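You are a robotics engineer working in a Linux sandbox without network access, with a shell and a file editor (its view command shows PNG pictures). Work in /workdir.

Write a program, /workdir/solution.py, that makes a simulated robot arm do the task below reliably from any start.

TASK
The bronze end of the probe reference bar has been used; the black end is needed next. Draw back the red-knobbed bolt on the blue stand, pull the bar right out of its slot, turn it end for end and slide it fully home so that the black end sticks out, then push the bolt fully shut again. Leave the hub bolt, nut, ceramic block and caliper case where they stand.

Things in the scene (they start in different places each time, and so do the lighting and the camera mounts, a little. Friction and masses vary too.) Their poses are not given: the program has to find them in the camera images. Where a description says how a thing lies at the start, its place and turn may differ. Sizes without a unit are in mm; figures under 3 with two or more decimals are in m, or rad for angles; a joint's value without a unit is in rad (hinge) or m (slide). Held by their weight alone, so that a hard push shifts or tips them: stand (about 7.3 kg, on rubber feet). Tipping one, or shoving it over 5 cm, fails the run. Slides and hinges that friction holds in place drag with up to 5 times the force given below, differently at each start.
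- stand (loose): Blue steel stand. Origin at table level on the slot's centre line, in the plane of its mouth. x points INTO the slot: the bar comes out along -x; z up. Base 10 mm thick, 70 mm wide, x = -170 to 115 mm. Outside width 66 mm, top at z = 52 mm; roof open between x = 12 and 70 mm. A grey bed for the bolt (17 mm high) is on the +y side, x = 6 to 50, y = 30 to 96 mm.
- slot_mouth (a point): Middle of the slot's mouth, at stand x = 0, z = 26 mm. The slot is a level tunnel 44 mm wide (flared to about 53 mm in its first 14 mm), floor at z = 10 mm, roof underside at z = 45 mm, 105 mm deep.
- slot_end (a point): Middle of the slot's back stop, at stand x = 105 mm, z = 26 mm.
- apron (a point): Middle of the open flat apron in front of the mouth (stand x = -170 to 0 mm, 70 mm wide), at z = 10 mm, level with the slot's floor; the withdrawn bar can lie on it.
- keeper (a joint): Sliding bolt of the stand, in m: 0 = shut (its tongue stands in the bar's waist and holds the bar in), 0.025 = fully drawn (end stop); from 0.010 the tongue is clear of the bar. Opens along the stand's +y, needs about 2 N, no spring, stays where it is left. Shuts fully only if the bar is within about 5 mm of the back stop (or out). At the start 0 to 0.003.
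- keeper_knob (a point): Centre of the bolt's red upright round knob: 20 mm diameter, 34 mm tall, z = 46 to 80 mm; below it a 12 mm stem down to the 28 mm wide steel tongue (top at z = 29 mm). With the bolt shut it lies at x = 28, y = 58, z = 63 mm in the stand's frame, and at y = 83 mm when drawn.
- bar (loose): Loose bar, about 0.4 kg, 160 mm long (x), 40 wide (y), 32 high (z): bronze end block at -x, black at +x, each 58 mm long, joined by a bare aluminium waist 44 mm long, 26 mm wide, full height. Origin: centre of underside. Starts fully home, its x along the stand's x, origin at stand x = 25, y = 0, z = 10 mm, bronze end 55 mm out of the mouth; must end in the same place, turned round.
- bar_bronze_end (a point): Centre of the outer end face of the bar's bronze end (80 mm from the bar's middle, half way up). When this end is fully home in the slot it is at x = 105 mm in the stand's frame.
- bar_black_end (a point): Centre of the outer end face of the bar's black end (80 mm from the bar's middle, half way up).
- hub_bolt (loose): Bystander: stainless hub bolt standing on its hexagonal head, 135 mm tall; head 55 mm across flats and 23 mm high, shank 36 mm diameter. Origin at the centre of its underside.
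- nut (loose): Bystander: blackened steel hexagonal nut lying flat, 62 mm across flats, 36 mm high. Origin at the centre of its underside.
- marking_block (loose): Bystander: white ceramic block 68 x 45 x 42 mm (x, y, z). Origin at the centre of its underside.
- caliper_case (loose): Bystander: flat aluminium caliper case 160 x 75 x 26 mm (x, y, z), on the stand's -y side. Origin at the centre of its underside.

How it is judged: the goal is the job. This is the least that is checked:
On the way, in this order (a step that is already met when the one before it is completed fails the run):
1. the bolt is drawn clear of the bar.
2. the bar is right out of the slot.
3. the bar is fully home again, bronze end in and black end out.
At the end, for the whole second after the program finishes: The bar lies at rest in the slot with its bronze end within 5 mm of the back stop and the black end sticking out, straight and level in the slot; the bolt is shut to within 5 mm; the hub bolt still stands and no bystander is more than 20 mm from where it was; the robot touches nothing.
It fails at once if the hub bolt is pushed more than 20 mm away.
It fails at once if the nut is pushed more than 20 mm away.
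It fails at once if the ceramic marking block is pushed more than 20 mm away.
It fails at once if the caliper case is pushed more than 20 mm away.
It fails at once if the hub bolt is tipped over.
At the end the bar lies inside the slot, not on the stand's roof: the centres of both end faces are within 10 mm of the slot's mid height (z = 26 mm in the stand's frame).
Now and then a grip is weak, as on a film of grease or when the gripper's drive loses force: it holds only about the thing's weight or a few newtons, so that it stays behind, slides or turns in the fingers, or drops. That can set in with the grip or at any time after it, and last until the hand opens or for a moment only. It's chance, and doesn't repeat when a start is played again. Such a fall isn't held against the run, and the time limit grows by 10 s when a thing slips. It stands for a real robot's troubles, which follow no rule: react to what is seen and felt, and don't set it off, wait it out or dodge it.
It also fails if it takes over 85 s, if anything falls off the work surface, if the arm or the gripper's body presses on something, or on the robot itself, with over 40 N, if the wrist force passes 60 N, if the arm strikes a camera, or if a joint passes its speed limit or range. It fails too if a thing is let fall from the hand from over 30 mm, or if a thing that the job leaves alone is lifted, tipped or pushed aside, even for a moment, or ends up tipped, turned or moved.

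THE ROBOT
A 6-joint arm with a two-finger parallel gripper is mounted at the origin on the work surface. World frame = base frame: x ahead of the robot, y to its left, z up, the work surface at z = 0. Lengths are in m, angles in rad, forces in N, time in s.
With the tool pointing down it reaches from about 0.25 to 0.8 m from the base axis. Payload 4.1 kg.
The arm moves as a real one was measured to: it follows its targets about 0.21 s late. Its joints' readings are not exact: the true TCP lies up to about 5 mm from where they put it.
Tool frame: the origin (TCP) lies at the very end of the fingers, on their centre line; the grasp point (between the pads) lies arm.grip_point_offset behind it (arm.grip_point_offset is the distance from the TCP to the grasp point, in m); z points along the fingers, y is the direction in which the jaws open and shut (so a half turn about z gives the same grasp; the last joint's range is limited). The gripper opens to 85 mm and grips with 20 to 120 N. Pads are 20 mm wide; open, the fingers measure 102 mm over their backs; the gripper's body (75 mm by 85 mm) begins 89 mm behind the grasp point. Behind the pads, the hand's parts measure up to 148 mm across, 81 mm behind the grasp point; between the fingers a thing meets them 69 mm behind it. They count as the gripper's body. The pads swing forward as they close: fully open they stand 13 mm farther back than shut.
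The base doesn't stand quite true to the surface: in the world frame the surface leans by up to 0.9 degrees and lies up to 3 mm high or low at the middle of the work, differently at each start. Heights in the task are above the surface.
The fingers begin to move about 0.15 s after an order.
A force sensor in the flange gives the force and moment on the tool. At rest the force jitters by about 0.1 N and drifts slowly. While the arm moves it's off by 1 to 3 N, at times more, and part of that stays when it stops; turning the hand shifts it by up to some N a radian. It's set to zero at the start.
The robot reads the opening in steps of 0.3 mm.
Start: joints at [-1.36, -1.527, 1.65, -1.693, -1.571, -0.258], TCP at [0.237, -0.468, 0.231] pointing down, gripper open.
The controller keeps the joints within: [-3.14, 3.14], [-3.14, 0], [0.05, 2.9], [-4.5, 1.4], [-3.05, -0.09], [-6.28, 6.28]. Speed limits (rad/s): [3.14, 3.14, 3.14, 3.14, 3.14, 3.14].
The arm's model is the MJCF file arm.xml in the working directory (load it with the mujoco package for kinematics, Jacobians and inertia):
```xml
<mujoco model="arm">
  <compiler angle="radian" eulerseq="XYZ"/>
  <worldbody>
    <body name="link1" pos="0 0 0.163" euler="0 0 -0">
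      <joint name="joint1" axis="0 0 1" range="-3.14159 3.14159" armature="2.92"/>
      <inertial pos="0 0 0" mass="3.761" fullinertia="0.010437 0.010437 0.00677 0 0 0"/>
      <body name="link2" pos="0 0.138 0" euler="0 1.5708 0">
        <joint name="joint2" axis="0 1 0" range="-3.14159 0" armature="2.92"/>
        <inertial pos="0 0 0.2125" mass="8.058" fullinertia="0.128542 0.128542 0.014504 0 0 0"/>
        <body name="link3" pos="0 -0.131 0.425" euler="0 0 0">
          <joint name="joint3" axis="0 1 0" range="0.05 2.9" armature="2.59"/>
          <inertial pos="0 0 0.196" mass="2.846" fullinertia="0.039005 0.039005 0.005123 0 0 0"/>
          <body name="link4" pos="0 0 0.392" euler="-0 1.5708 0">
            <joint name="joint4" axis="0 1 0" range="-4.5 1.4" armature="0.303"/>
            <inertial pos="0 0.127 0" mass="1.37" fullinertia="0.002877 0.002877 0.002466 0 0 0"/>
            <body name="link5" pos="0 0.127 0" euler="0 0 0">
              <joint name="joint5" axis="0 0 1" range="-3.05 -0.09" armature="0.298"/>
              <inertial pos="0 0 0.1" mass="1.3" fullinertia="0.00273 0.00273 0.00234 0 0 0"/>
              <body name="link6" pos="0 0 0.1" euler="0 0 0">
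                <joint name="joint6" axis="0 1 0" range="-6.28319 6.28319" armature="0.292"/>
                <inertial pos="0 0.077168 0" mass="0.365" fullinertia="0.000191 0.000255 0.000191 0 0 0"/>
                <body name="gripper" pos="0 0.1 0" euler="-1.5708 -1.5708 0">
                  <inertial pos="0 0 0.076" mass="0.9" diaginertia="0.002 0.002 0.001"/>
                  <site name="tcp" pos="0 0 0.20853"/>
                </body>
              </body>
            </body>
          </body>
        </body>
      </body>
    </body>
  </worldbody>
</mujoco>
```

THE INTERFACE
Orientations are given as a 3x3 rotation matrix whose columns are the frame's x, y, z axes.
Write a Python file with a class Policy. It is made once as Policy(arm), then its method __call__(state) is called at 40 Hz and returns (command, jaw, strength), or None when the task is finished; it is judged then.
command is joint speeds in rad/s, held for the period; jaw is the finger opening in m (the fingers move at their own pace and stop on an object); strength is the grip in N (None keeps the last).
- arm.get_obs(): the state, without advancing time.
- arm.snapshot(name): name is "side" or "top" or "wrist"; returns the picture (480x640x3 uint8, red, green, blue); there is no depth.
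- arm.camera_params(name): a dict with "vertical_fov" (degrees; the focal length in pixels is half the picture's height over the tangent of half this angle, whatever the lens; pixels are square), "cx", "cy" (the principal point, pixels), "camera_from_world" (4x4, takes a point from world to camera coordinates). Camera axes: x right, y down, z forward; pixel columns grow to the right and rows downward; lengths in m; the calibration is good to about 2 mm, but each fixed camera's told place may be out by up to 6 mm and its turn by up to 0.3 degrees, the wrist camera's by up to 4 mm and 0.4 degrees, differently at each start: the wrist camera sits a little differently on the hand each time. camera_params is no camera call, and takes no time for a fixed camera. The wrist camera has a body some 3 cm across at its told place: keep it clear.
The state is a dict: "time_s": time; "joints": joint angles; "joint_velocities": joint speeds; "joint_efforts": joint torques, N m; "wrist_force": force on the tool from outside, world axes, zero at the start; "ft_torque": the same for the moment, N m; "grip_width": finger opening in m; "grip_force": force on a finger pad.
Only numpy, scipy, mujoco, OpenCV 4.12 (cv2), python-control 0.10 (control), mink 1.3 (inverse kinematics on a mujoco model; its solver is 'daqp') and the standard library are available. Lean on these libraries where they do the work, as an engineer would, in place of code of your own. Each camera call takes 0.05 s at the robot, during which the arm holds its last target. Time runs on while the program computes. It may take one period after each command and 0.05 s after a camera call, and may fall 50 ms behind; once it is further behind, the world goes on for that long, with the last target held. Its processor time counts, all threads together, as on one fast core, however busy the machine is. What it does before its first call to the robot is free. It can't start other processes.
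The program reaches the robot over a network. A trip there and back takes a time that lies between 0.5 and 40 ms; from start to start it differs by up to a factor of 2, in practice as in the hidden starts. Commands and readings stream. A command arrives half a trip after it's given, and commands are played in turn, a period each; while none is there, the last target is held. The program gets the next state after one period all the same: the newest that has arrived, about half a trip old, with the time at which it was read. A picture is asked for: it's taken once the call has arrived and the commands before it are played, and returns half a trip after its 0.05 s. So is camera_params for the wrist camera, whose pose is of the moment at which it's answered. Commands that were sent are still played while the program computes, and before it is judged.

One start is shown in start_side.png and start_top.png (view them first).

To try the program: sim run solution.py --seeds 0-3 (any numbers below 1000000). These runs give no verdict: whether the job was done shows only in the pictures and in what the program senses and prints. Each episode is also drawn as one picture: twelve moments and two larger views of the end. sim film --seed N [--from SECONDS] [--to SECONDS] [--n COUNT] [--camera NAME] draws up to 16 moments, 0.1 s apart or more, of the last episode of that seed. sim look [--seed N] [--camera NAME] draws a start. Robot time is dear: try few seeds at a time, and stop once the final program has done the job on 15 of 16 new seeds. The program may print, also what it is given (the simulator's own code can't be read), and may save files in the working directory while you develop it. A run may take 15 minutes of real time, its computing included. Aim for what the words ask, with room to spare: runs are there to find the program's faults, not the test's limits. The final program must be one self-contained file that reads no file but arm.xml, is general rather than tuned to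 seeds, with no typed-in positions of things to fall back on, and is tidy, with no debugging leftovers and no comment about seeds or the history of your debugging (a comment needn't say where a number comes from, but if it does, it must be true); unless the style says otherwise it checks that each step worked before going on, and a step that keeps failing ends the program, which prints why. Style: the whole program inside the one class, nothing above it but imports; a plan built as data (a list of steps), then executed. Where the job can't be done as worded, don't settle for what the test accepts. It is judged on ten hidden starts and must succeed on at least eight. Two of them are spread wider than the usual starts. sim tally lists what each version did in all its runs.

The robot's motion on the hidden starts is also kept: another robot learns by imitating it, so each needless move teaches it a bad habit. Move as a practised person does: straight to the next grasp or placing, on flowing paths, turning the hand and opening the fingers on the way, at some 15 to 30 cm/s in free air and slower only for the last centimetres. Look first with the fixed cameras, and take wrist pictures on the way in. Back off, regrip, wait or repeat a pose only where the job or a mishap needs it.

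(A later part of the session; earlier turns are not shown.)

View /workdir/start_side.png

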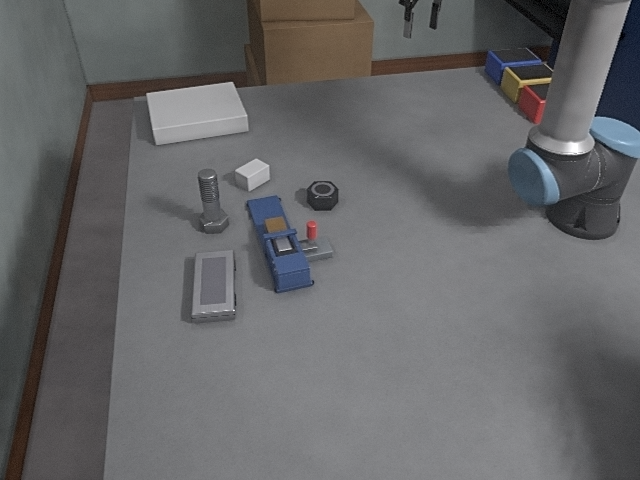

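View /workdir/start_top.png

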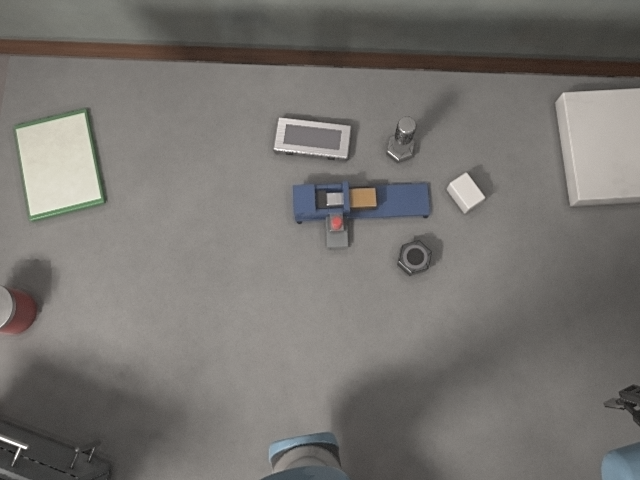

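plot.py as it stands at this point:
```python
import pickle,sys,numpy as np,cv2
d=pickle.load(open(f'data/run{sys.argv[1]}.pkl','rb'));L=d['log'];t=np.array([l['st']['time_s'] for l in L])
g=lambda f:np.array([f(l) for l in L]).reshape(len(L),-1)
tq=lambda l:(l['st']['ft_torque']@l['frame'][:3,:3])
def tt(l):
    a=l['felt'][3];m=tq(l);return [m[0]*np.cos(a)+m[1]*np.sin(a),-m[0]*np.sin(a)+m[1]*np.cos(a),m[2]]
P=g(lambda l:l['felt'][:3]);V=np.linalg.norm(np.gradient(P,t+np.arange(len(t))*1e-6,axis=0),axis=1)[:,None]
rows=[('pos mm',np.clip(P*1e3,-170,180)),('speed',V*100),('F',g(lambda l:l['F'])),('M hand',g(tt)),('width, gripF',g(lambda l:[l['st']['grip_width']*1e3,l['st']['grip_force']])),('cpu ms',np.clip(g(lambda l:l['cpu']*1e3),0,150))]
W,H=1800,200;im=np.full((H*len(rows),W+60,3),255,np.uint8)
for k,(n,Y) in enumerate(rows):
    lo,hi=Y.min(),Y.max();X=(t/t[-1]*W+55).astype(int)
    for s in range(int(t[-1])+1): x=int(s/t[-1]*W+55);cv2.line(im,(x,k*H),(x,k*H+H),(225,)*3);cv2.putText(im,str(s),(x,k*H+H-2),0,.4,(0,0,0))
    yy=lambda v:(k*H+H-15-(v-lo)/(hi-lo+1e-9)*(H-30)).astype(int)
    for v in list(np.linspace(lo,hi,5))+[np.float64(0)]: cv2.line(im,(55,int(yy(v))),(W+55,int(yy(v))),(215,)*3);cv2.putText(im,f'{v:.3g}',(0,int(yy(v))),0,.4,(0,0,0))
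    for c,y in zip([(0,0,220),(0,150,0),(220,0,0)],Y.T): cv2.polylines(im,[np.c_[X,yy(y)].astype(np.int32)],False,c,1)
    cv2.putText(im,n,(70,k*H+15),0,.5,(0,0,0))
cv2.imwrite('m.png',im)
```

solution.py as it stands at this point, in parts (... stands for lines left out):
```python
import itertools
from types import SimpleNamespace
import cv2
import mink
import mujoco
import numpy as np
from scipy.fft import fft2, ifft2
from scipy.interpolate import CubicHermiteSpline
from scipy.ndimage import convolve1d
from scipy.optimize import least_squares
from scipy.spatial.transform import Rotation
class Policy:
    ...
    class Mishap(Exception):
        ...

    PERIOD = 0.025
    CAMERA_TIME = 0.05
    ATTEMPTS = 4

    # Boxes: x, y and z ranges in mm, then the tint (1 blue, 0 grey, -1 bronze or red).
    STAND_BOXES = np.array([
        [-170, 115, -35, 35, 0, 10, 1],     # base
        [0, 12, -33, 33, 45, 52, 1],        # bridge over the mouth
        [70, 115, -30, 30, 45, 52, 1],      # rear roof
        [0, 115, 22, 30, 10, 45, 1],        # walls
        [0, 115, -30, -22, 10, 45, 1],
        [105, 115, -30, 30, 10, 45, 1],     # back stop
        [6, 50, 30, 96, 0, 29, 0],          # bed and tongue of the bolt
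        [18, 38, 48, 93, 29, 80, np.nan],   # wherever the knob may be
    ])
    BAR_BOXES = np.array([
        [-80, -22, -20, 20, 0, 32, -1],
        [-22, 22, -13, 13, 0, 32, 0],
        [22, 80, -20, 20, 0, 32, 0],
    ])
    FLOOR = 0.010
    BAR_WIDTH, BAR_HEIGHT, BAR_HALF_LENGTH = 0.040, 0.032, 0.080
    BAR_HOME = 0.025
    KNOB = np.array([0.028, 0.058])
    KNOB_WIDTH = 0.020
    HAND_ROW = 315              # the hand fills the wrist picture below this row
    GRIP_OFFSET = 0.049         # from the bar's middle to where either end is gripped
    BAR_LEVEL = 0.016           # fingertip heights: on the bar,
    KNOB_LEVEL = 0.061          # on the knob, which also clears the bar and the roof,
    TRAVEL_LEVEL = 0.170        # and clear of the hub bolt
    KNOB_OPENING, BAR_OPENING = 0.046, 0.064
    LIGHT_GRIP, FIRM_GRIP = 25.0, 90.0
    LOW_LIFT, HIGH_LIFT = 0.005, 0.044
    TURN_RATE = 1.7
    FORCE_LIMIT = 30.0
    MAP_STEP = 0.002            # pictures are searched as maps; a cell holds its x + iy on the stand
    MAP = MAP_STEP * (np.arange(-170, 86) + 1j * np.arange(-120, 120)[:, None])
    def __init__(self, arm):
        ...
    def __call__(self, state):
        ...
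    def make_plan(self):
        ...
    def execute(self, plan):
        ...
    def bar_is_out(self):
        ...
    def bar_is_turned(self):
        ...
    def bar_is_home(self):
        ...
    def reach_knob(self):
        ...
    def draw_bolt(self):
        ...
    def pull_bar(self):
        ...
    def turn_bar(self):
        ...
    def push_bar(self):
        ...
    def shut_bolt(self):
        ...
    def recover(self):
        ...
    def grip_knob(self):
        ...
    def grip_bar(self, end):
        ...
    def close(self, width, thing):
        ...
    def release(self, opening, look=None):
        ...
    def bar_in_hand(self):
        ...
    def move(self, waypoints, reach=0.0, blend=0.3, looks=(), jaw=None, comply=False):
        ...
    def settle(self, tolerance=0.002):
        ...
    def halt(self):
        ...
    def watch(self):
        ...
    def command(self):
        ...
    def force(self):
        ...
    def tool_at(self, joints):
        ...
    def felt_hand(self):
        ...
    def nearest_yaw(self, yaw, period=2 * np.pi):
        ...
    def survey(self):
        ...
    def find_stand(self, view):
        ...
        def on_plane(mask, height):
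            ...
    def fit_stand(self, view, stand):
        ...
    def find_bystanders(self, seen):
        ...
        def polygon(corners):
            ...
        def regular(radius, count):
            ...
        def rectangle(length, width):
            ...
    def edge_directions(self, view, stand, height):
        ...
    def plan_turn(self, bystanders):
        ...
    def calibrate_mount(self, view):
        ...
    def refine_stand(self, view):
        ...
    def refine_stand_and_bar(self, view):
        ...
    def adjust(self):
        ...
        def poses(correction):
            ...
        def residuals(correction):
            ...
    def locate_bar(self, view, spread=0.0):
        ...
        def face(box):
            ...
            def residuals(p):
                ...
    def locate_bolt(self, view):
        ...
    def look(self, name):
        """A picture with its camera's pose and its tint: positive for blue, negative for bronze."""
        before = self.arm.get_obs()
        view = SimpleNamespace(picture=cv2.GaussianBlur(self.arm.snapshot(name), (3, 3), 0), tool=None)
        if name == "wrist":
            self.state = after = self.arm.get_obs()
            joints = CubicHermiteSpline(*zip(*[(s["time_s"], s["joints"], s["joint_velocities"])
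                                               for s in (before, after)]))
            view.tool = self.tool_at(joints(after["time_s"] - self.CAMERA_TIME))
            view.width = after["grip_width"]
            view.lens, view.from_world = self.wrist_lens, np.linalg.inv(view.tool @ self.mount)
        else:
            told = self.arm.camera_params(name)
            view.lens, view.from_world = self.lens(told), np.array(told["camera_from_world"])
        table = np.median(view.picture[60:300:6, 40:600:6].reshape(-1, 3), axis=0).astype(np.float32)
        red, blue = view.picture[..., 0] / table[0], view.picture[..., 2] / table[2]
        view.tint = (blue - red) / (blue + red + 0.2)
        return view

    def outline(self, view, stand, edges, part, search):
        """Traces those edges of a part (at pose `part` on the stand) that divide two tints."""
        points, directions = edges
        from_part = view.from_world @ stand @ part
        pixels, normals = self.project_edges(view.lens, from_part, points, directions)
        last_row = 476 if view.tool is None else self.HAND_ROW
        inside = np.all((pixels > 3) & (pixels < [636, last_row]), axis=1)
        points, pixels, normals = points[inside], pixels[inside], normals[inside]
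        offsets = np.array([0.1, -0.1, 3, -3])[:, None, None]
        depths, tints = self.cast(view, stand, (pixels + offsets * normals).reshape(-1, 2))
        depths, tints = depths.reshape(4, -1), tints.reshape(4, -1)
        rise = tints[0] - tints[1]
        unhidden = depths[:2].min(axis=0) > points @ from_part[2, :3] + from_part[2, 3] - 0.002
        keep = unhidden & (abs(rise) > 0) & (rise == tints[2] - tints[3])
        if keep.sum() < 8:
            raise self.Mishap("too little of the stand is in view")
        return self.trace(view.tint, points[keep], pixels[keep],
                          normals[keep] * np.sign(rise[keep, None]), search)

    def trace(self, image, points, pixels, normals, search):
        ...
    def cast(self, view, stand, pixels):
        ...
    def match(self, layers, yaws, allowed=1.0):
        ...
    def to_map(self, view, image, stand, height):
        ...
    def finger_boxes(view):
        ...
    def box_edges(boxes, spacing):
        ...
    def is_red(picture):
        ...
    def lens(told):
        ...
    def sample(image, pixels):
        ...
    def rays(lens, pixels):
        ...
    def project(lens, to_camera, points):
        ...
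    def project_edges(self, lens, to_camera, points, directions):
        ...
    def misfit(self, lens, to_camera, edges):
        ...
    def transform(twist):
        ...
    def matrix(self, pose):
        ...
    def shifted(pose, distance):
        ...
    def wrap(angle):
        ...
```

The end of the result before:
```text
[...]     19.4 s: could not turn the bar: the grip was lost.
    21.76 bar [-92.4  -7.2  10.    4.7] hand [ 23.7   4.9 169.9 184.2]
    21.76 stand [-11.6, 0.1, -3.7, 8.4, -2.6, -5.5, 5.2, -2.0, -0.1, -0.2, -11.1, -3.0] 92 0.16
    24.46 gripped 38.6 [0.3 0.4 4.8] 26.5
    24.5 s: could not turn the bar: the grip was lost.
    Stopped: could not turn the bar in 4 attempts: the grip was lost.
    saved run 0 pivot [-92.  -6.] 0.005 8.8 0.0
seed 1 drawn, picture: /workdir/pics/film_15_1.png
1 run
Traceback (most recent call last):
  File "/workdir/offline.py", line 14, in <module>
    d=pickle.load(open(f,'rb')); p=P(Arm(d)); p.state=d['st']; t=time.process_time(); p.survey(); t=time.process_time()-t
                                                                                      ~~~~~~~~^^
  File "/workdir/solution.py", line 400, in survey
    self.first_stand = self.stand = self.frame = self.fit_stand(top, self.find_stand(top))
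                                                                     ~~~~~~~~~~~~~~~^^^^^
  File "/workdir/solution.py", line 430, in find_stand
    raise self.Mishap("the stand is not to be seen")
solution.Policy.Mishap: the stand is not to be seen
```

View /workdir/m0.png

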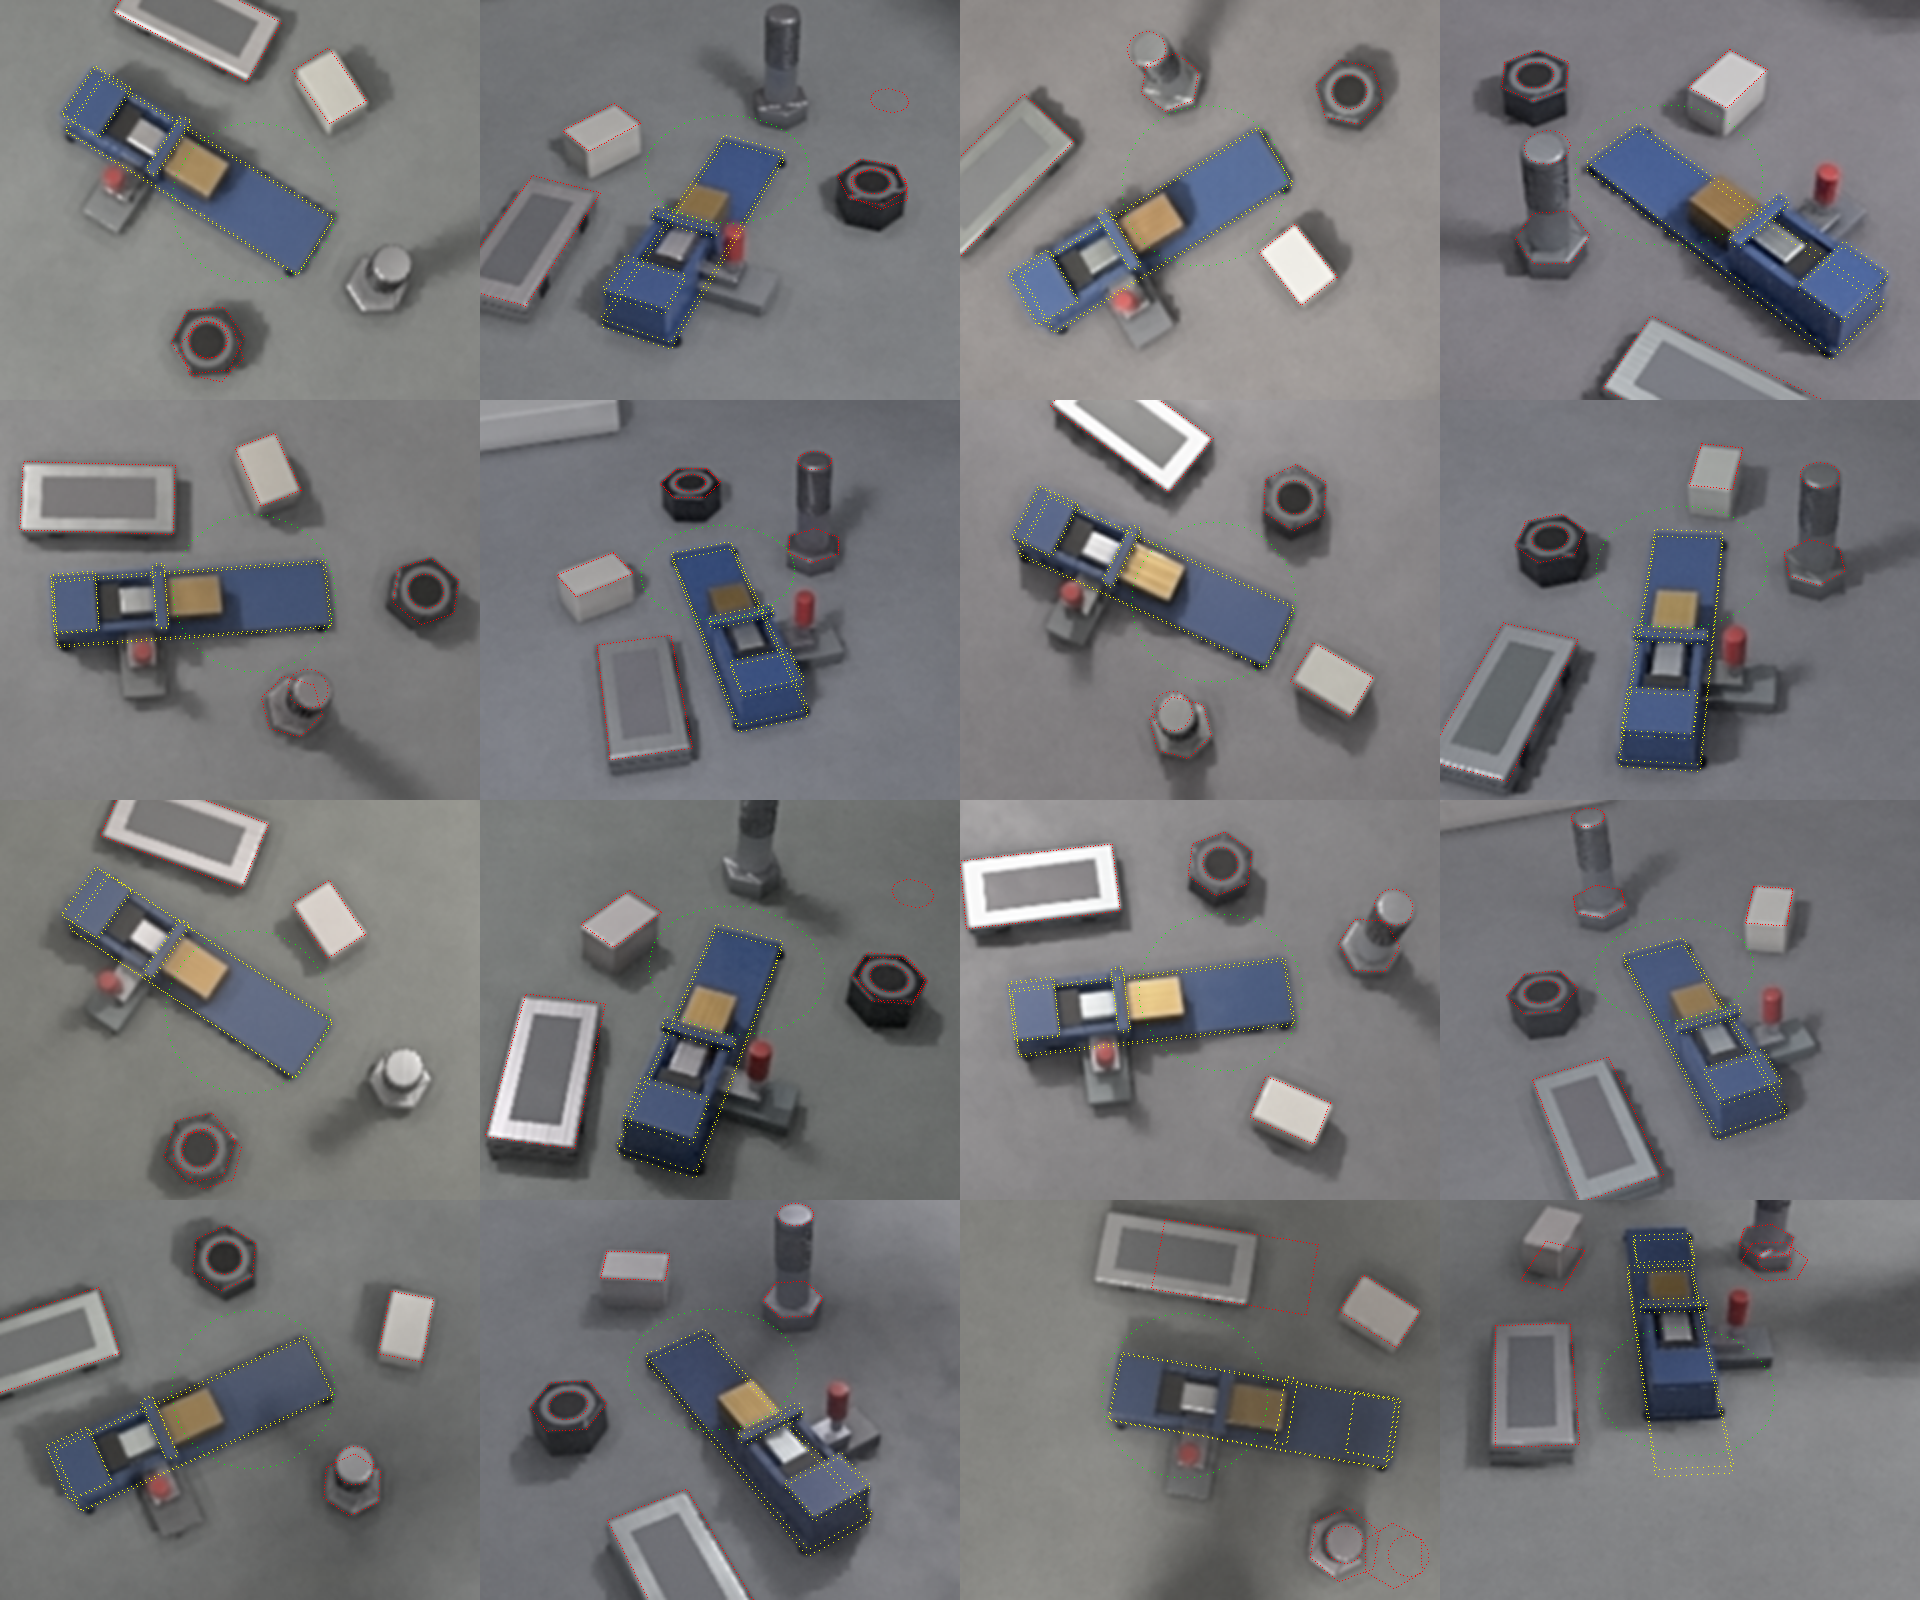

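```bash
cd /workdir; python plot.py 0; python - <<'E'
import pickle,cv2,numpy as np
from solution import Policy
d=pickle.load(open('data/run0.pkl','rb'));p=Policy(None)
o=[]
for v in d['views'][3:9]:
    im=v['picture'][...,::-1].copy()
    for u in p.project(v['lens'],v['from_world']@v['stand'],p.stand_edges[0]): cv2.circle(im,tuple(np.rint(u).astype(int).tolist()),0,(0,255,255))
    o.append(im[:400])
q=pickle.load(open('data/probe6.pkl','rb'))['top'];t=np.median(q[60:300:6,40:600:6].reshape(-1,3),0);f=cv2.GaussianBlur(q,(3,3),0)/t;tint=(f[...,2]-f[...,0])/(f[...,2]+f[...,0]+.2)
o+=[q[:400,:,::-1],cv2.cvtColor(np.clip(128+tint*500,0,255).astype(np.uint8),8)[:400],cv2.cvtColor(((tint>.08)*120+255*p.is_red(cv2.GaussianBlur(q,(3,3),0))).astype(np.uint8),8)[:400]]
cv2.imwrite('m1.png',np.vstack([np.hstack(o[i:i+3]) for i in (0,3,6)]))
E
```

View /workdir/m.png

View /workdir/m1.png

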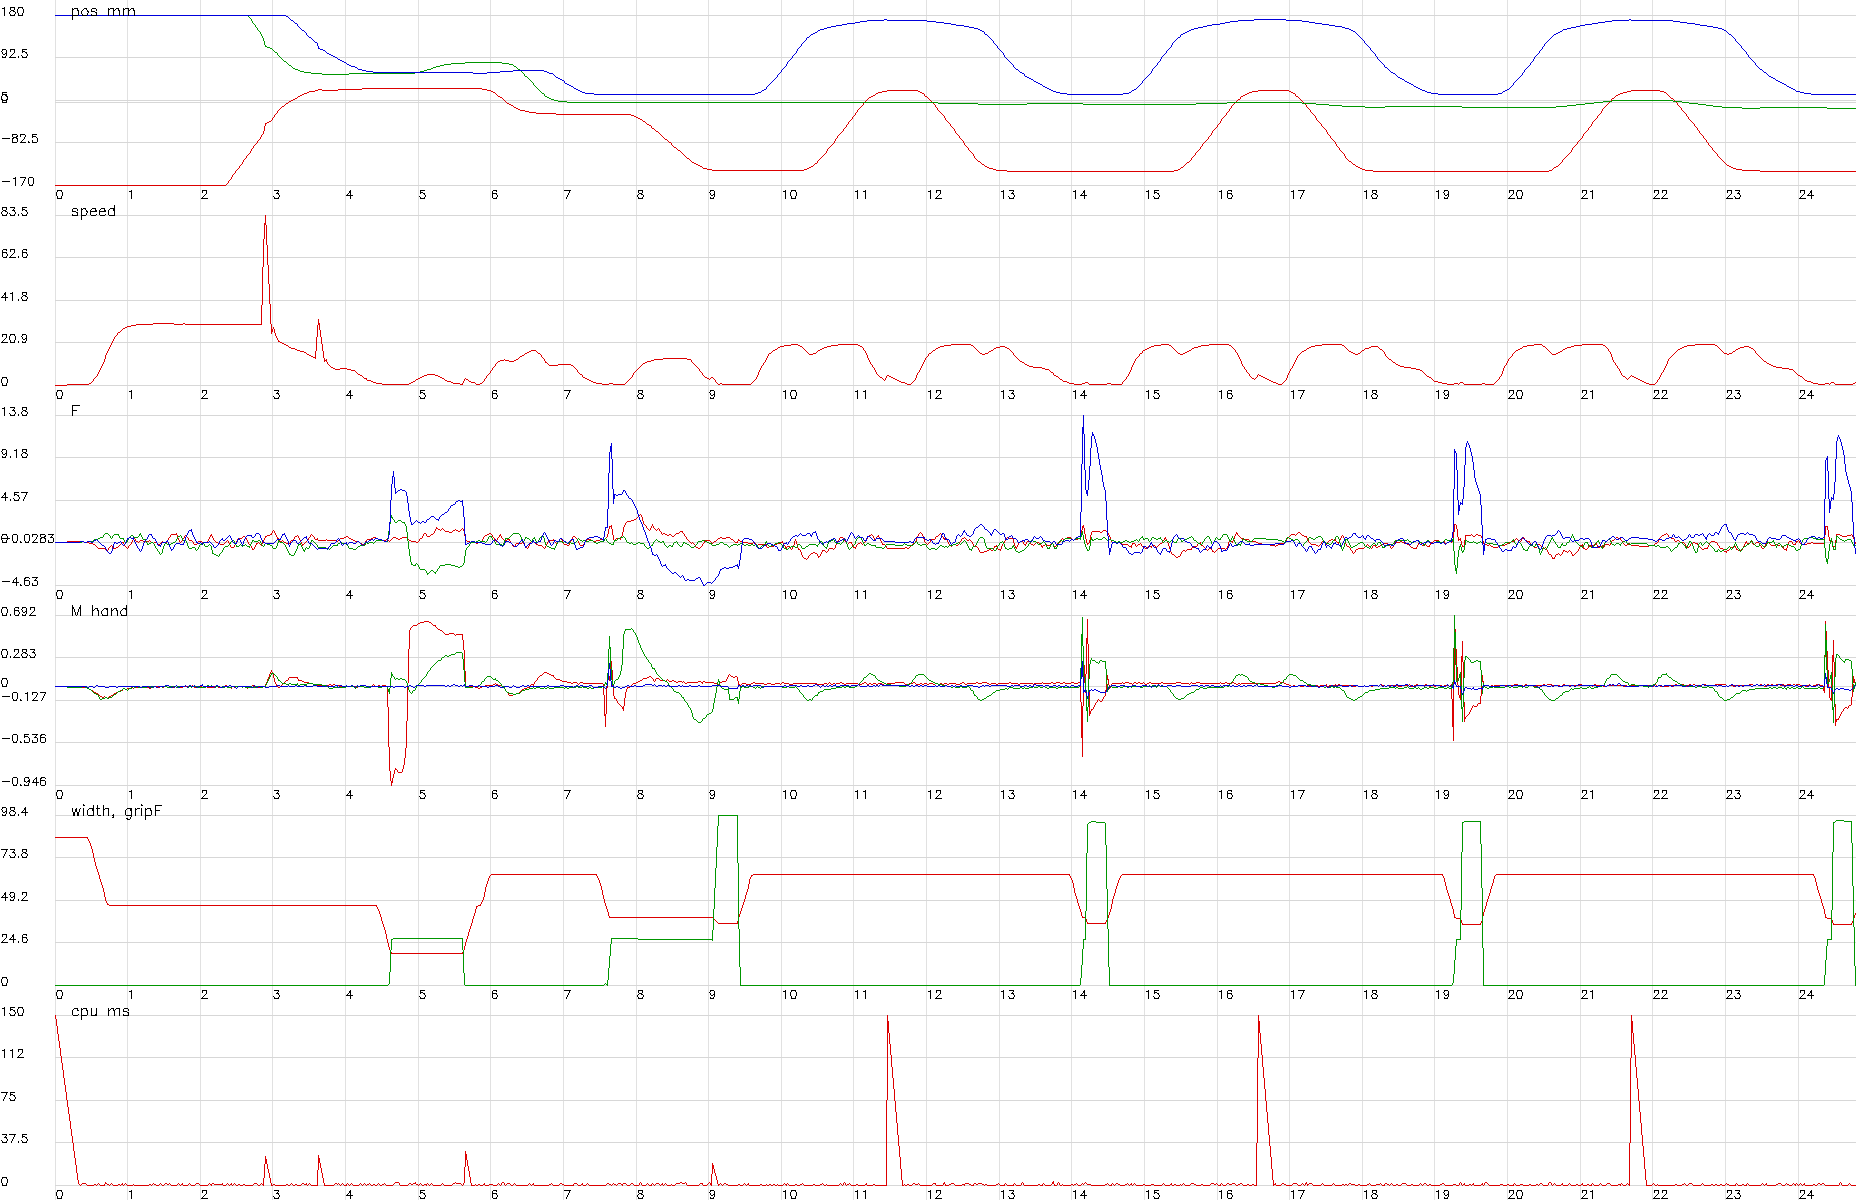

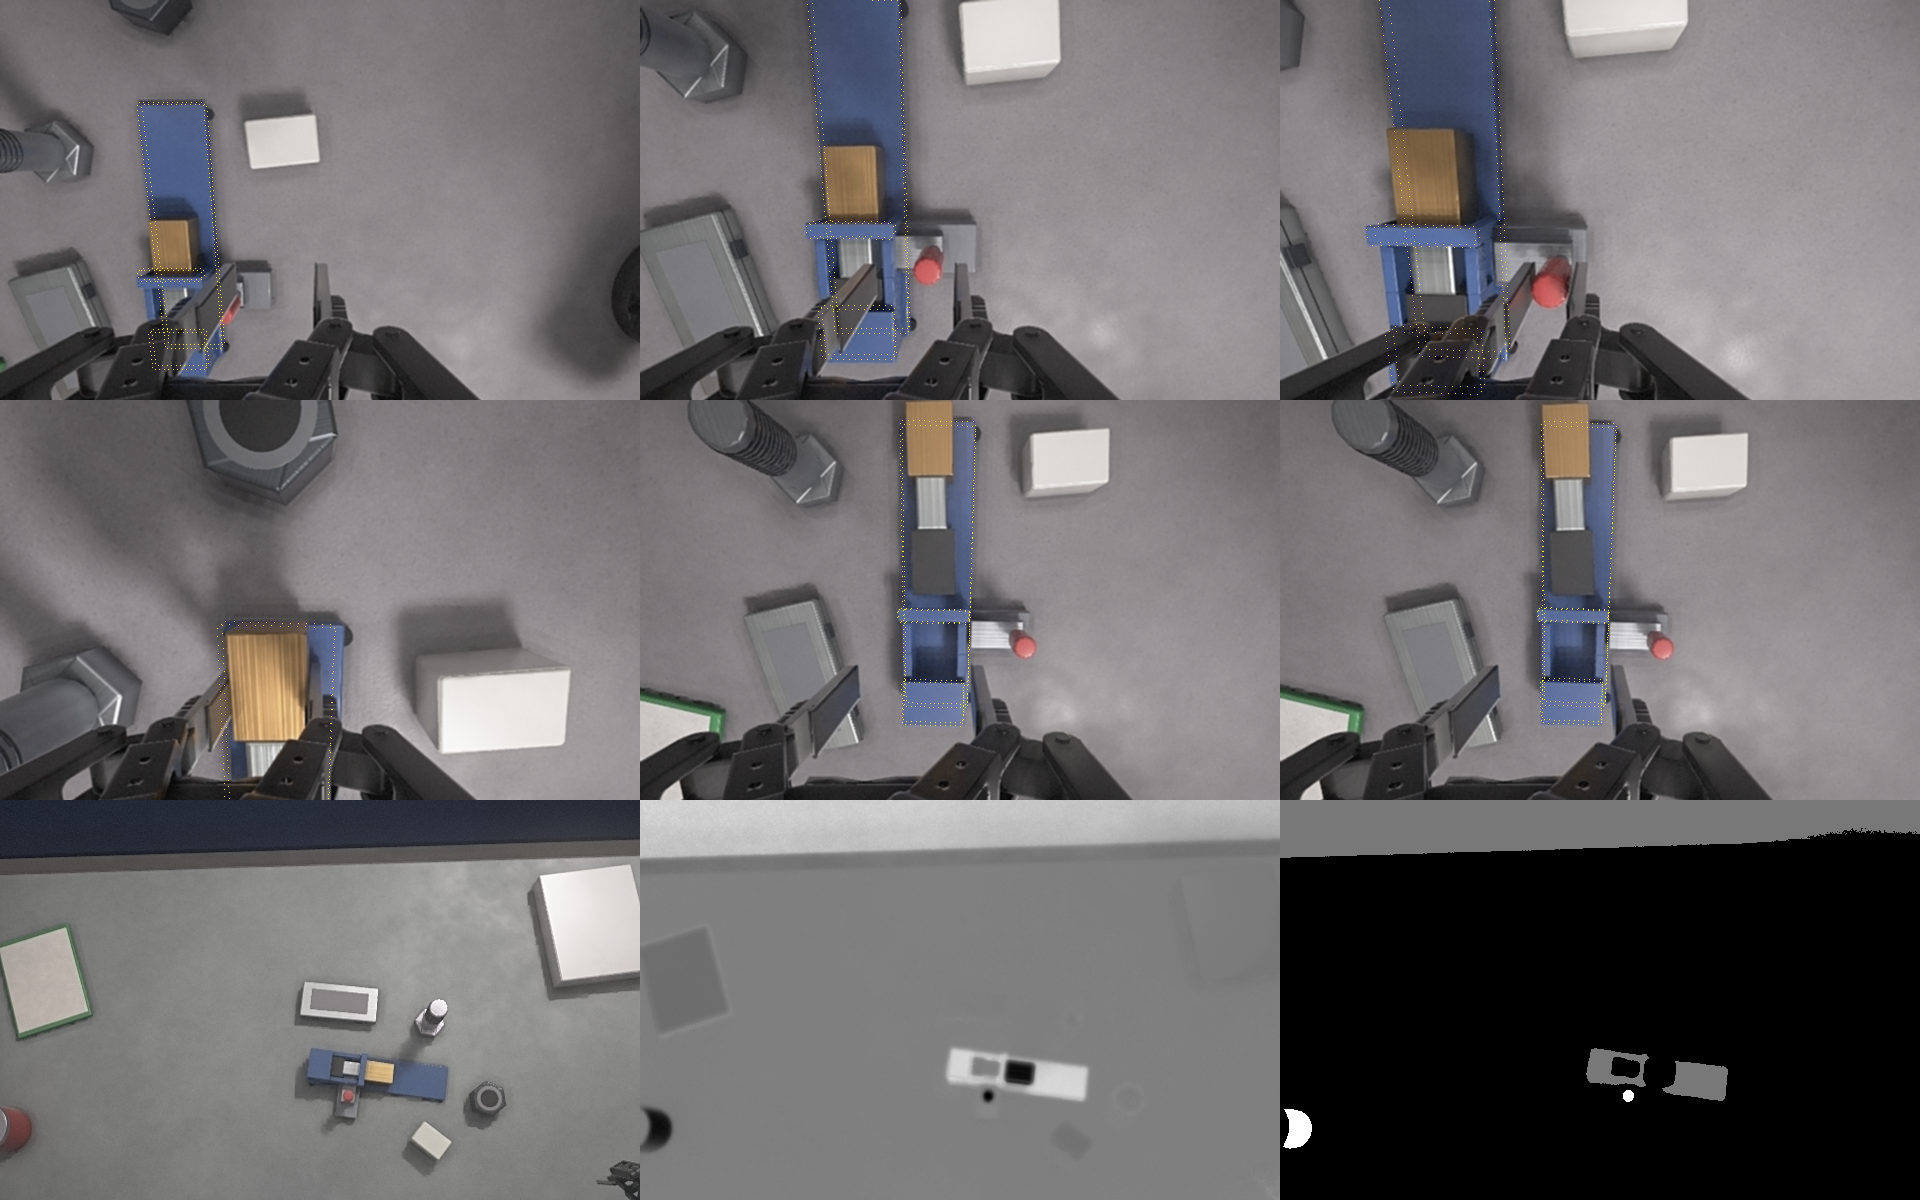

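```bash
cd /workdir; cat > edgetest.py <<'E'
import pickle,cv2,numpy as np,sys
from types import SimpleNamespace as NS
from solution import Policy
from scipy.optimize import least_squares
np.set_printoptions(precision=1,suppress=True,linewidth=160)
inv=np.linalg.inv
for f in ('p2_2','p2_3'):
    d=pickle.load(open(f'data/{f}.pkl','rb'));W=[w for w in d['pics'] if w['n']=='wrist']
    p=Policy(None);p.wrist_lens=p.lens(W[0]['p']);p.told_mount=p.mount=inv(W[0]['p']['camera_from_world']@p.tool_at(W[0]['o']['joints']))
    p.first_stand=S=p.matrix((*d['o'],0,d['yaw']))@p.transform([-.015,.002,-.004,0,0,-.02])
    def mk(w):
        class A:
            it=iter([d['log'][w['k']-1][0],w['o']])
            def get_obs(s): return next(s.it)
            def snapshot(s,n): return w['im']
        p.arm=A();return p.look('wrist')
    p.calibrate_mount(mk(W[0]));print(f,p.correction[6:]*1e3)
    tp=p.box_edges(p.STAND_BOXES[:3],.004);k=(abs(tp[0][:,2]-.01)<1e-6)|(tp[0][:,2]>.05);tp=(tp[0][k],tp[1][k])
    for w in W[2:]:
        v=mk(w);row=[]
        def fit(S,e,free):
            sp=np.array([1,1,1,free,free,1.])
            x=least_squares(lambda x:np.r_[p.misfit(v.lens,v.from_world@S@p.transform(x),e),x/sp],np.zeros(6),loss='soft_l1',f_scale=.3,x_scale=.001).x
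            return S@p.transform(x)
        def show(T,e):
            D=inv(S)@T@p.transform([-.04,0,.02,0,0,0]);return str(np.r_[D[:3,3]-[-.04,0,.02],cv2.Rodrigues(D[:3,:3])[0].ravel()]*1e3).ljust(38)+str(np.median(abs(p.misfit(v.lens,v.from_world@T,e))).round(2)).ljust(5)
        T=S
        for R in (12,4,3): e=p.outline(v,T,p.stand_edges,np.eye(4),R);T=fit(T,e,1e-6)
        row.append(show(T,e))
        g=cv2.cvtColor(v.picture,cv2.COLOR_RGB2GRAY).astype(np.float32)
        for free in (1e-6,.02):
          for R in (2,2,1):
            C=v.from_world@T;u,n=p.project_edges(v.lens,C,*tp);dep,ti=p.cast(v,T,np.r_[u+.1*n,u-.1*n,u+4*n,u-4*n]);dep=dep.reshape(4,-1);ti=ti.reshape(4,-1)
            ok=(dep[:2].min(0)>tp[0]@C[2,:3]+C[2,3]-.001)&~np.isnan(ti).any(0)&(u>4).all(1)&(u<[636,315]).all(1)
            u,n,P=u[ok],n[ok],tp[0][ok];pr=p.sample(g,u[:,None]+n[:,None]*np.arange(-R-2,R+3)[:,None]);s=abs(pr[:,2:]-pr[:,:-2]);j=s[:,1:-1].argmax(1)+1;i=np.arange(len(j))
            a,b,c=s[i,j-1],s[i,j],s[i,j+1];off=j-R-1+np.clip(.5*(c-a)/np.maximum(2*b-a-c,1e-6),-1,1);ok=(b>8)&(b>=a)&(b>=c)
            e=(P[ok],n[ok],(u+n*off[:,None])[ok]);T=fit(T,e,free)
          row.append(show(T,e))
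        print(w['tag'].ljust(9),' | '.join(row),len(e[0]))
E
python edgetest.py
```

```text
p2_2 [ 2.8 -1.5 -0.3 -0.2  1.2 -1.3]
moving    [ -5.4  -8.2 -12.8   0.   -0.   10.5] 0.07  | [-2.5 -3.4 -3.8  0.  -0.  12.3]       0.12  | [-2.5 -3.1 -3.1  3.6 -0.6 12.6]       0.13  85
moving    [-2.7 -1.2 -0.3  0.  -0.   9.8]       0.33  | [-1.8 -2.  -2.   0.  -0.  13.6]       0.3   | [ -2.   -1.4   0.1  15.  -16.4  20.5] 0.27  152
high      [-2.7 -0.9  0.8  0.  -0.   8. ]       0.37  | [-3.3  0.8  5.   0.  -0.  11.7]       0.46  | [-4.1  1.4  8.5 31.8 30.7  8.5]       0.2   151
moving    [-2.7 -1.  -1.4  0.  -0.   9. ]       0.37  | [-2.9  0.8  1.7  0.  -0.   5.5]       0.34  | [-3.6  1.2  4.5 25.2 16.   6.9]       0.17  124
moving    [-2.5 -1.5 -4.   0.  -0.  13. ]       0.13  | [-3.   1.   2.7  0.  -0.   3.4]       0.39  | [ -2.7   0.9   2.   28.6 -14.   10.6] 0.33  106
knob      [-2.2 -1.9 -4.1  0.  -0.  13.2]       0.14  | [ -1.4  -3.2 -10.1   0.   -0.   11.8] 0.28  | [ -1.4  -4.  -12.9 -19.    8.9   4.2] 0.33  100
moving    [-2.5 -2.1 -3.9  0.  -0.  13.8]       0.19  | [-2.3 -0.9 -5.   0.  -0.   8.1]       0.51  | [-3.4 -1.  -5.  18.2 47.3 -1. ]       0.27  103
moving    [-2.   0.6  1.3  0.  -0.  14.9]       0.16  | [-1.6  0.1 -1.   0.  -0.  23.2]       0.42  | [ -1.8   0.2   0.4   6.7 -11.6  25. ] 0.4   115
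bar       [-2.1  0.1  1.2  0.   0.  13.4]       0.31  | [-1.5 -0.1 -0.   0.   0.  10.1]       0.34  | [ -2.   -0.6   1.6  20.4 -17.5   6.3] 0.4   110
moving    [-3.3 -1.1  4.1  0.   0.  11.1]       0.12  | [-2.4  0.8 -0.3  0.  -0.  12.7]       0.2   | [-2.2  0.6 -2.  35.6 15.4 14.6]       0.18  108
rev_high  [-3.9 -2.3  2.4  0.   0.  18.6]       0.5   | [-3.1 -1.9  0.8  0.  -0.   4.5]       0.4   | [ -2.2  -1.7  -1.9  11.4 -29.3   5.8] 0.28  123
rev       [-2.8 -1.9  0.8 -0.   0.  17.5]       0.3   | [-2.3 -1.1 -2.3 -0.   0.   5.8]       0.45  | [-2.2 -1.3 -2.2 12.2 -1.5  7.1]       0.5   68
p2_3 [-1.  -2.  -0.4 -0.2  0.1 -0.2]
moving    [ 3.1  1.2 -1.1  0.  -0.   4.7]       0.41  | [ 4.7  0.9 -1.5 -0.   0.   1.2]       0.43  | [  5.1   0.9  -3.6 -32.6  63.3 -13.5] 0.22  111
moving    [ 3.3  2.1 -2.1  0.   0.   3.5]       0.47  | [ 4.1  2.7 -1.6  0.  -0.   4.4]       0.34  | [  3.7   2.8  -0.4  10.5 -19.2   8.3] 0.33  172
high      [ 3.   2.2 -2.   0.  -0.   3. ]       0.46  | [ 2.9  3.3  0.7  0.  -0.   6.2]       0.24  | [ 2.2  3.6  3.3 27.3 13.   5.3]       0.15  185
moving    [ 2.9  2.2 -3.   0.  -0.   3.3]       0.33  | [ 2.4  3.6  1.2  0.  -0.   6.4]       0.24  | [ 2.1  3.5  2.3 29.4 10.   5.6]       0.22  155
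moving    [ 3.4  1.2 -6.7  0.  -0.   6.3]       0.27  | [ 2.1  3.8  1.3  0.  -0.   5.1]       0.29  | [ 1.8  3.8  2.4 26.2  8.   5.4]       0.19  129
knob      [ 3.8  0.7 -8.   0.  -0.   8.3]       0.13  | [ 2.1  3.9  1.4  0.  -0.   6.1]       0.19  | [ 1.8  4.   2.9 24.8 -1.9  6.8]       0.16  107
moving    [ 3.6  0.9 -5.9  0.  -0.   6.8]       0.27  | [ 1.9  3.2  1.   0.  -0.   8. ]       0.21  | [ 1.7  3.1  1.9 21.3 -0.8  8.7]       0.18  114
moving    [ 3.3  2.1 -1.5  0.   0.   8.4]       0.34  | [ 3.5  2.  -1.1  0.   0.   8.3]       0.21  | [  3.7   2.5  -2.7 -51.6   7.3   8. ] 0.19  120
bar       [ 3.6  2.3 -1.6  0.   0.   9.6]       0.35  | [ 4.2  2.1 -1.5  0.   0.   8.1]       0.29  | [ 4.4  2.  -2.3  1.3  9.9  7.2]       0.3   119
moving    [ 2.3  1.2  3.   0.   0.  19.8]       0.09  | [ 3.1  2.1 -0.5  0.  -0.  28.4]       0.57  | [   1.4    0.7   12.8    6.3 -106.3   31. ]0.3   98
rev_high  [ 1.  -0.2 -0.   0.  -0.  14.9]       0.34  | [ 1.5 -0.2  1.2  0.   0.  13.8]       0.31  | [-0.6 -1.8  9.1 21.6 51.1 28.7]       0.35  131
rev       [ 1.6  0.5 -0.5 -0.  -0.  17.7]       0.35  | [ 2.2  1.3 -3.3 -0.  -0.   9.4]       0.34  | [ 2.5  1.3 -3.5  3.3 -7.4  8.8]       0.26  88
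```

```bash
cd /workdir; cat > edgetest.py <<'E'
import pickle,cv2,numpy as np,sys,itertools
from scipy.optimize import least_squares
np.set_printoptions(precision=1,suppress=True,linewidth=200)
inv=np.linalg.inv
src=open('solution.py').read()
for mode,z0,gap in itertools.product(('ratio','lin'),(0,5,9),(3,6)):
  s=src.replace('[-170, 115, -35, 35, 0, 10, 1]',f'[-170, 115, -35, 35, {z0}, 10, 1]').replace('[0.1, -0.1, 3, -3]',f'[0.1,-0.1,{gap},-{gap}]')
  if mode=='lin': s=s.replace('(blue - red) / (blue + red + 0.2)','(blue-red)/2')
  ns={};exec(s,ns);Policy=ns['Policy']
  for f in ('p2_2','p2_3'):
    d=pickle.load(open(f'data/{f}.pkl','rb'));W=[w for w in d['pics'] if w['n']=='wrist']
    p=Policy(None);p.wrist_lens=p.lens(W[0]['p']);p.told_mount=p.mount=inv(W[0]['p']['camera_from_world']@p.tool_at(W[0]['o']['joints']))
    p.first_stand=S=p.matrix((*d['o'],0,d['yaw']))@p.transform([-.015,.002,-.004,0,0,-.02])
    def mk(w):
        class A:
            it=iter([d['log'][w['k']-1][0],w['o']])
            def get_obs(s): return next(s.it)
            def snapshot(s,n): return w['im']
        p.arm=A();return p.look('wrist')
    p.calibrate_mount(mk(W[0]));rows=[]
    for w in W[2:]:
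        v=mk(w);T=S
        for R in (12,4,3):
            e=p.outline(v,T,p.stand_edges,np.eye(4),R);M=lambda x:T@p.matrix(x)
            T=M(least_squares(lambda x:p.misfit(v.lens,v.from_world@M(x),e),np.zeros(4),loss='soft_l1',f_scale=.5,x_scale=.001).x)
        D=inv(S)@T@p.transform([-.04,0,.02,0,0,0]);rows.append(np.r_[D[:3,3]-[-.04,0,.02],D[1,0]]*1e3)
    r=np.array(rows);print(mode,z0,gap,f,'sd',r[1:9].std(0),'y',r[:,1],'z',r[:,2].round(0))
E
python edgetest.py
```

```text
ratio 0 3 p2_2 sd [0.3 0.9 2.2 2.2] y [-8.1 -1.2 -0.9 -0.8 -1.5 -1.8 -2.1  0.5  0.2 -1.1 -2.2 -1.9] z [-13.  -0.   1.  -1.  -4.  -4.  -4.   1.   1.   4.   2.   1.]
ratio 0 3 p2_3 sd [0.3 0.6 2.4 2.1] y [ 1.3  2.1  2.2  2.2  1.3  0.7  0.9  2.1  2.3  1.2 -0.2  0.5] z [-1. -2. -2. -3. -6. -8. -6. -1. -1.  3.  0. -0.]
ratio 0 6 p2_2 sd [0.3 0.9 2.2 2. ] y [-8.1 -1.2 -0.9 -0.9 -1.5 -1.8 -2.1  0.5  0.2 -1.1 -2.2 -1.9] z [-13.  -0.   1.  -1.  -4.  -4.  -4.   1.   1.   4.   2.   1.]
ratio 0 6 p2_3 sd [0.3 0.6 2.7 2.4] y [ 1.3  2.1  2.1  2.2  1.1  0.7  0.8  2.1  2.3  1.1 -0.2  0.5] z [-1. -2. -2. -3. -8. -8. -7. -1. -1.  3. -0. -0.]
ratio 5 3 p2_2 sd [0.4 0.4 1.1 1.6] y [-2.1 -0.4 -0.2  0.1 -0.3 -0.5 -1.   0.2  0.2 -1.1 -2.2 -1.9] z [-2.  0.  2.  1. -1. -1. -1.  1.  1.  4.  2.  1.]
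ratio 5 3 p2_3 sd [0.2 0.3 1.3 1.5] y [ 1.8  2.4  2.5  2.6  2.2  1.8  1.7  2.1  2.3  1.2 -0.2  0.5] z [ 0. -2. -2. -2. -4. -5. -3. -1. -1.  3.  0. -0.]
ratio 5 6 p2_2 sd [0.4 0.4 1.  1.3] y [-2.1 -0.4 -0.2  0.  -0.3 -0.5 -1.   0.2  0.2 -1.1 -2.2 -1.9] z [-2.  0.  2.  1. -1. -1. -1.  1.  1.  4.  2.  1.]
ratio 5 6 p2_3 sd [0.2 0.3 1.5 1.6] y [ 1.8  2.5  2.5  2.5  2.1  1.8  1.7  2.1  2.3  1.1 -0.2  0.5] z [-0. -2. -2. -3. -5. -5. -4. -1. -1.  3. -0. -0.]
ratio 9 3 p2_2 sd [0.5 0.3 0.9 1.4] y [ 2.6  0.2  0.4  0.7  0.6  0.6 -0.2  0.1  0.1 -0.7 -2.3 -1.9] z [5. 1. 3. 3. 2. 2. 1. 1. 1. 5. 2. 1.]
ratio 9 3 p2_3 sd [0.3 0.3 0.5 1.2] y [ 2.1  2.8  2.8  3.1  3.   2.7  2.5  2.   2.3  1.9 -0.1  0.5] z [ 1. -1. -1. -1. -2. -3. -1. -2. -1.  2. -0. -0.]
ratio 9 6 p2_2 sd [0.5 0.3 0.7 1.1] y [ 2.6  0.2  0.4  0.7  0.7  0.6 -0.2  0.1  0.1 -0.7 -2.3 -1.9] z [5. 1. 3. 2. 2. 2. 1. 1. 1. 5. 2. 1.]
ratio 9 6 p2_3 sd [0.3 0.3 0.6 1.1] y [ 2.1  2.8  2.8  3.1  2.9  2.7  2.3  2.   2.3  1.9 -0.1  0.5] z [ 1. -1. -2. -1. -3. -3. -2. -2. -1.  3. -0. -0.]
lin 0 3 p2_2 sd [0.2 1.1 3.3 1.5] y [-10.9  -1.7  -1.2  -1.8  -2.3  -2.7  -2.7   0.6   0.   -0.6  -1.6  -1.7] z [-17.  -0.   0.  -5.  -7.  -7.  -6.   2.   0.   2.  -2.  -0.]
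lin 0 3 p2_3 sd [0.3 0.7 2.9 1.4] y [0.4 1.7 1.9 1.8 0.7 0.2 0.5 1.9 2.2 1.8 0.1 1. ] z [-3. -2. -2. -3. -8. -9. -7. -2. -2.  0. -2. -2.]
lin 0 6 p2_2 sd [0.2 1.1 3.3 1.5] y [-10.9  -1.7  -1.2  -1.8  -2.3  -2.7  -2.7   0.6   0.   -0.6  -1.6  -1.7] z [-17.  -0.   0.  -5.  -7.  -7.  -6.   2.   0.   2.  -2.  -0.]
lin 0 6 p2_3 sd [0.3 0.7 3.1 1.5] y [0.4 1.7 1.8 1.8 0.6 0.2 0.4 2.  2.2 1.7 0.1 1. ] z [-3. -2. -2. -3. -9. -9. -8. -2. -2.  1. -2. -2.]
lin 5 3 p2_2 sd [0.1 0.5 1.7 1.3] y [-4.9 -0.8 -0.7 -0.8 -1.1 -1.3 -1.6 -0.1  0.  -0.6 -1.6 -1.7] z [-7.  0.  0. -2. -3. -4. -3. -0.  0.  2. -2. -0.]
lin 5 3 p2_3 sd [0.2 0.4 1.7 1.1] y [0.8 2.1 2.2 2.3 1.7 1.3 1.3 1.9 2.2 1.8 0.1 1. ] z [-2. -1. -2. -3. -5. -6. -5. -2. -2.  0. -2. -2.]
lin 5 6 p2_2 sd [0.1 0.5 1.7 1.3] y [-4.9 -0.8 -0.7 -0.8 -1.1 -1.3 -1.7 -0.1  0.  -0.6 -1.6 -1.7] z [-7.  0.  0. -2. -3. -4. -3. -0.  0.  2. -2. -0.]
lin 5 6 p2_3 sd [0.2 0.4 1.9 1. ] y [0.8 2.1 2.2 2.3 1.6 1.3 1.2 2.  2.2 1.7 0.1 1. ] z [-3. -2. -2. -3. -6. -6. -6. -2. -2.  1. -2. -2.]
lin 9 3 p2_2 sd [0.2 0.2 0.7 0.9] y [ 0.1 -0.1 -0.3 -0.1 -0.1 -0.2 -0.8 -0.1 -0.   1.1 -1.2 -1.7] z [ 1.  1.  0. -1. -1. -1. -1. -0.  0.  0. -3. -0.]
lin 9 3 p2_3 sd [0.2 0.3 0.9 0.7] y [1.2 2.5 2.6 2.6 2.5 2.1 2.  1.9 2.2 2.5 0.2 0.9] z [-2. -1. -2. -2. -3. -4. -3. -2. -2. -2. -3. -2.]
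lin 9 6 p2_2 sd [0.2 0.2 0.7 0.8] y [ 0.1 -0.1 -0.3 -0.1 -0.1 -0.2 -0.8 -0.1 -0.   1.  -1.2 -1.7] z [ 1.  1.  0. -1. -1. -1. -1. -0.  0.  1. -3. -0.]
lin 9 6 p2_3 sd [0.2 0.3 1.  0.7] y [1.2 2.5 2.6 2.6 2.5 2.1 1.9 1.9 2.2 2.6 0.2 0.9] z [-2. -1. -2. -2. -4. -4. -4. -2. -2. -1. -3. -2.]
```

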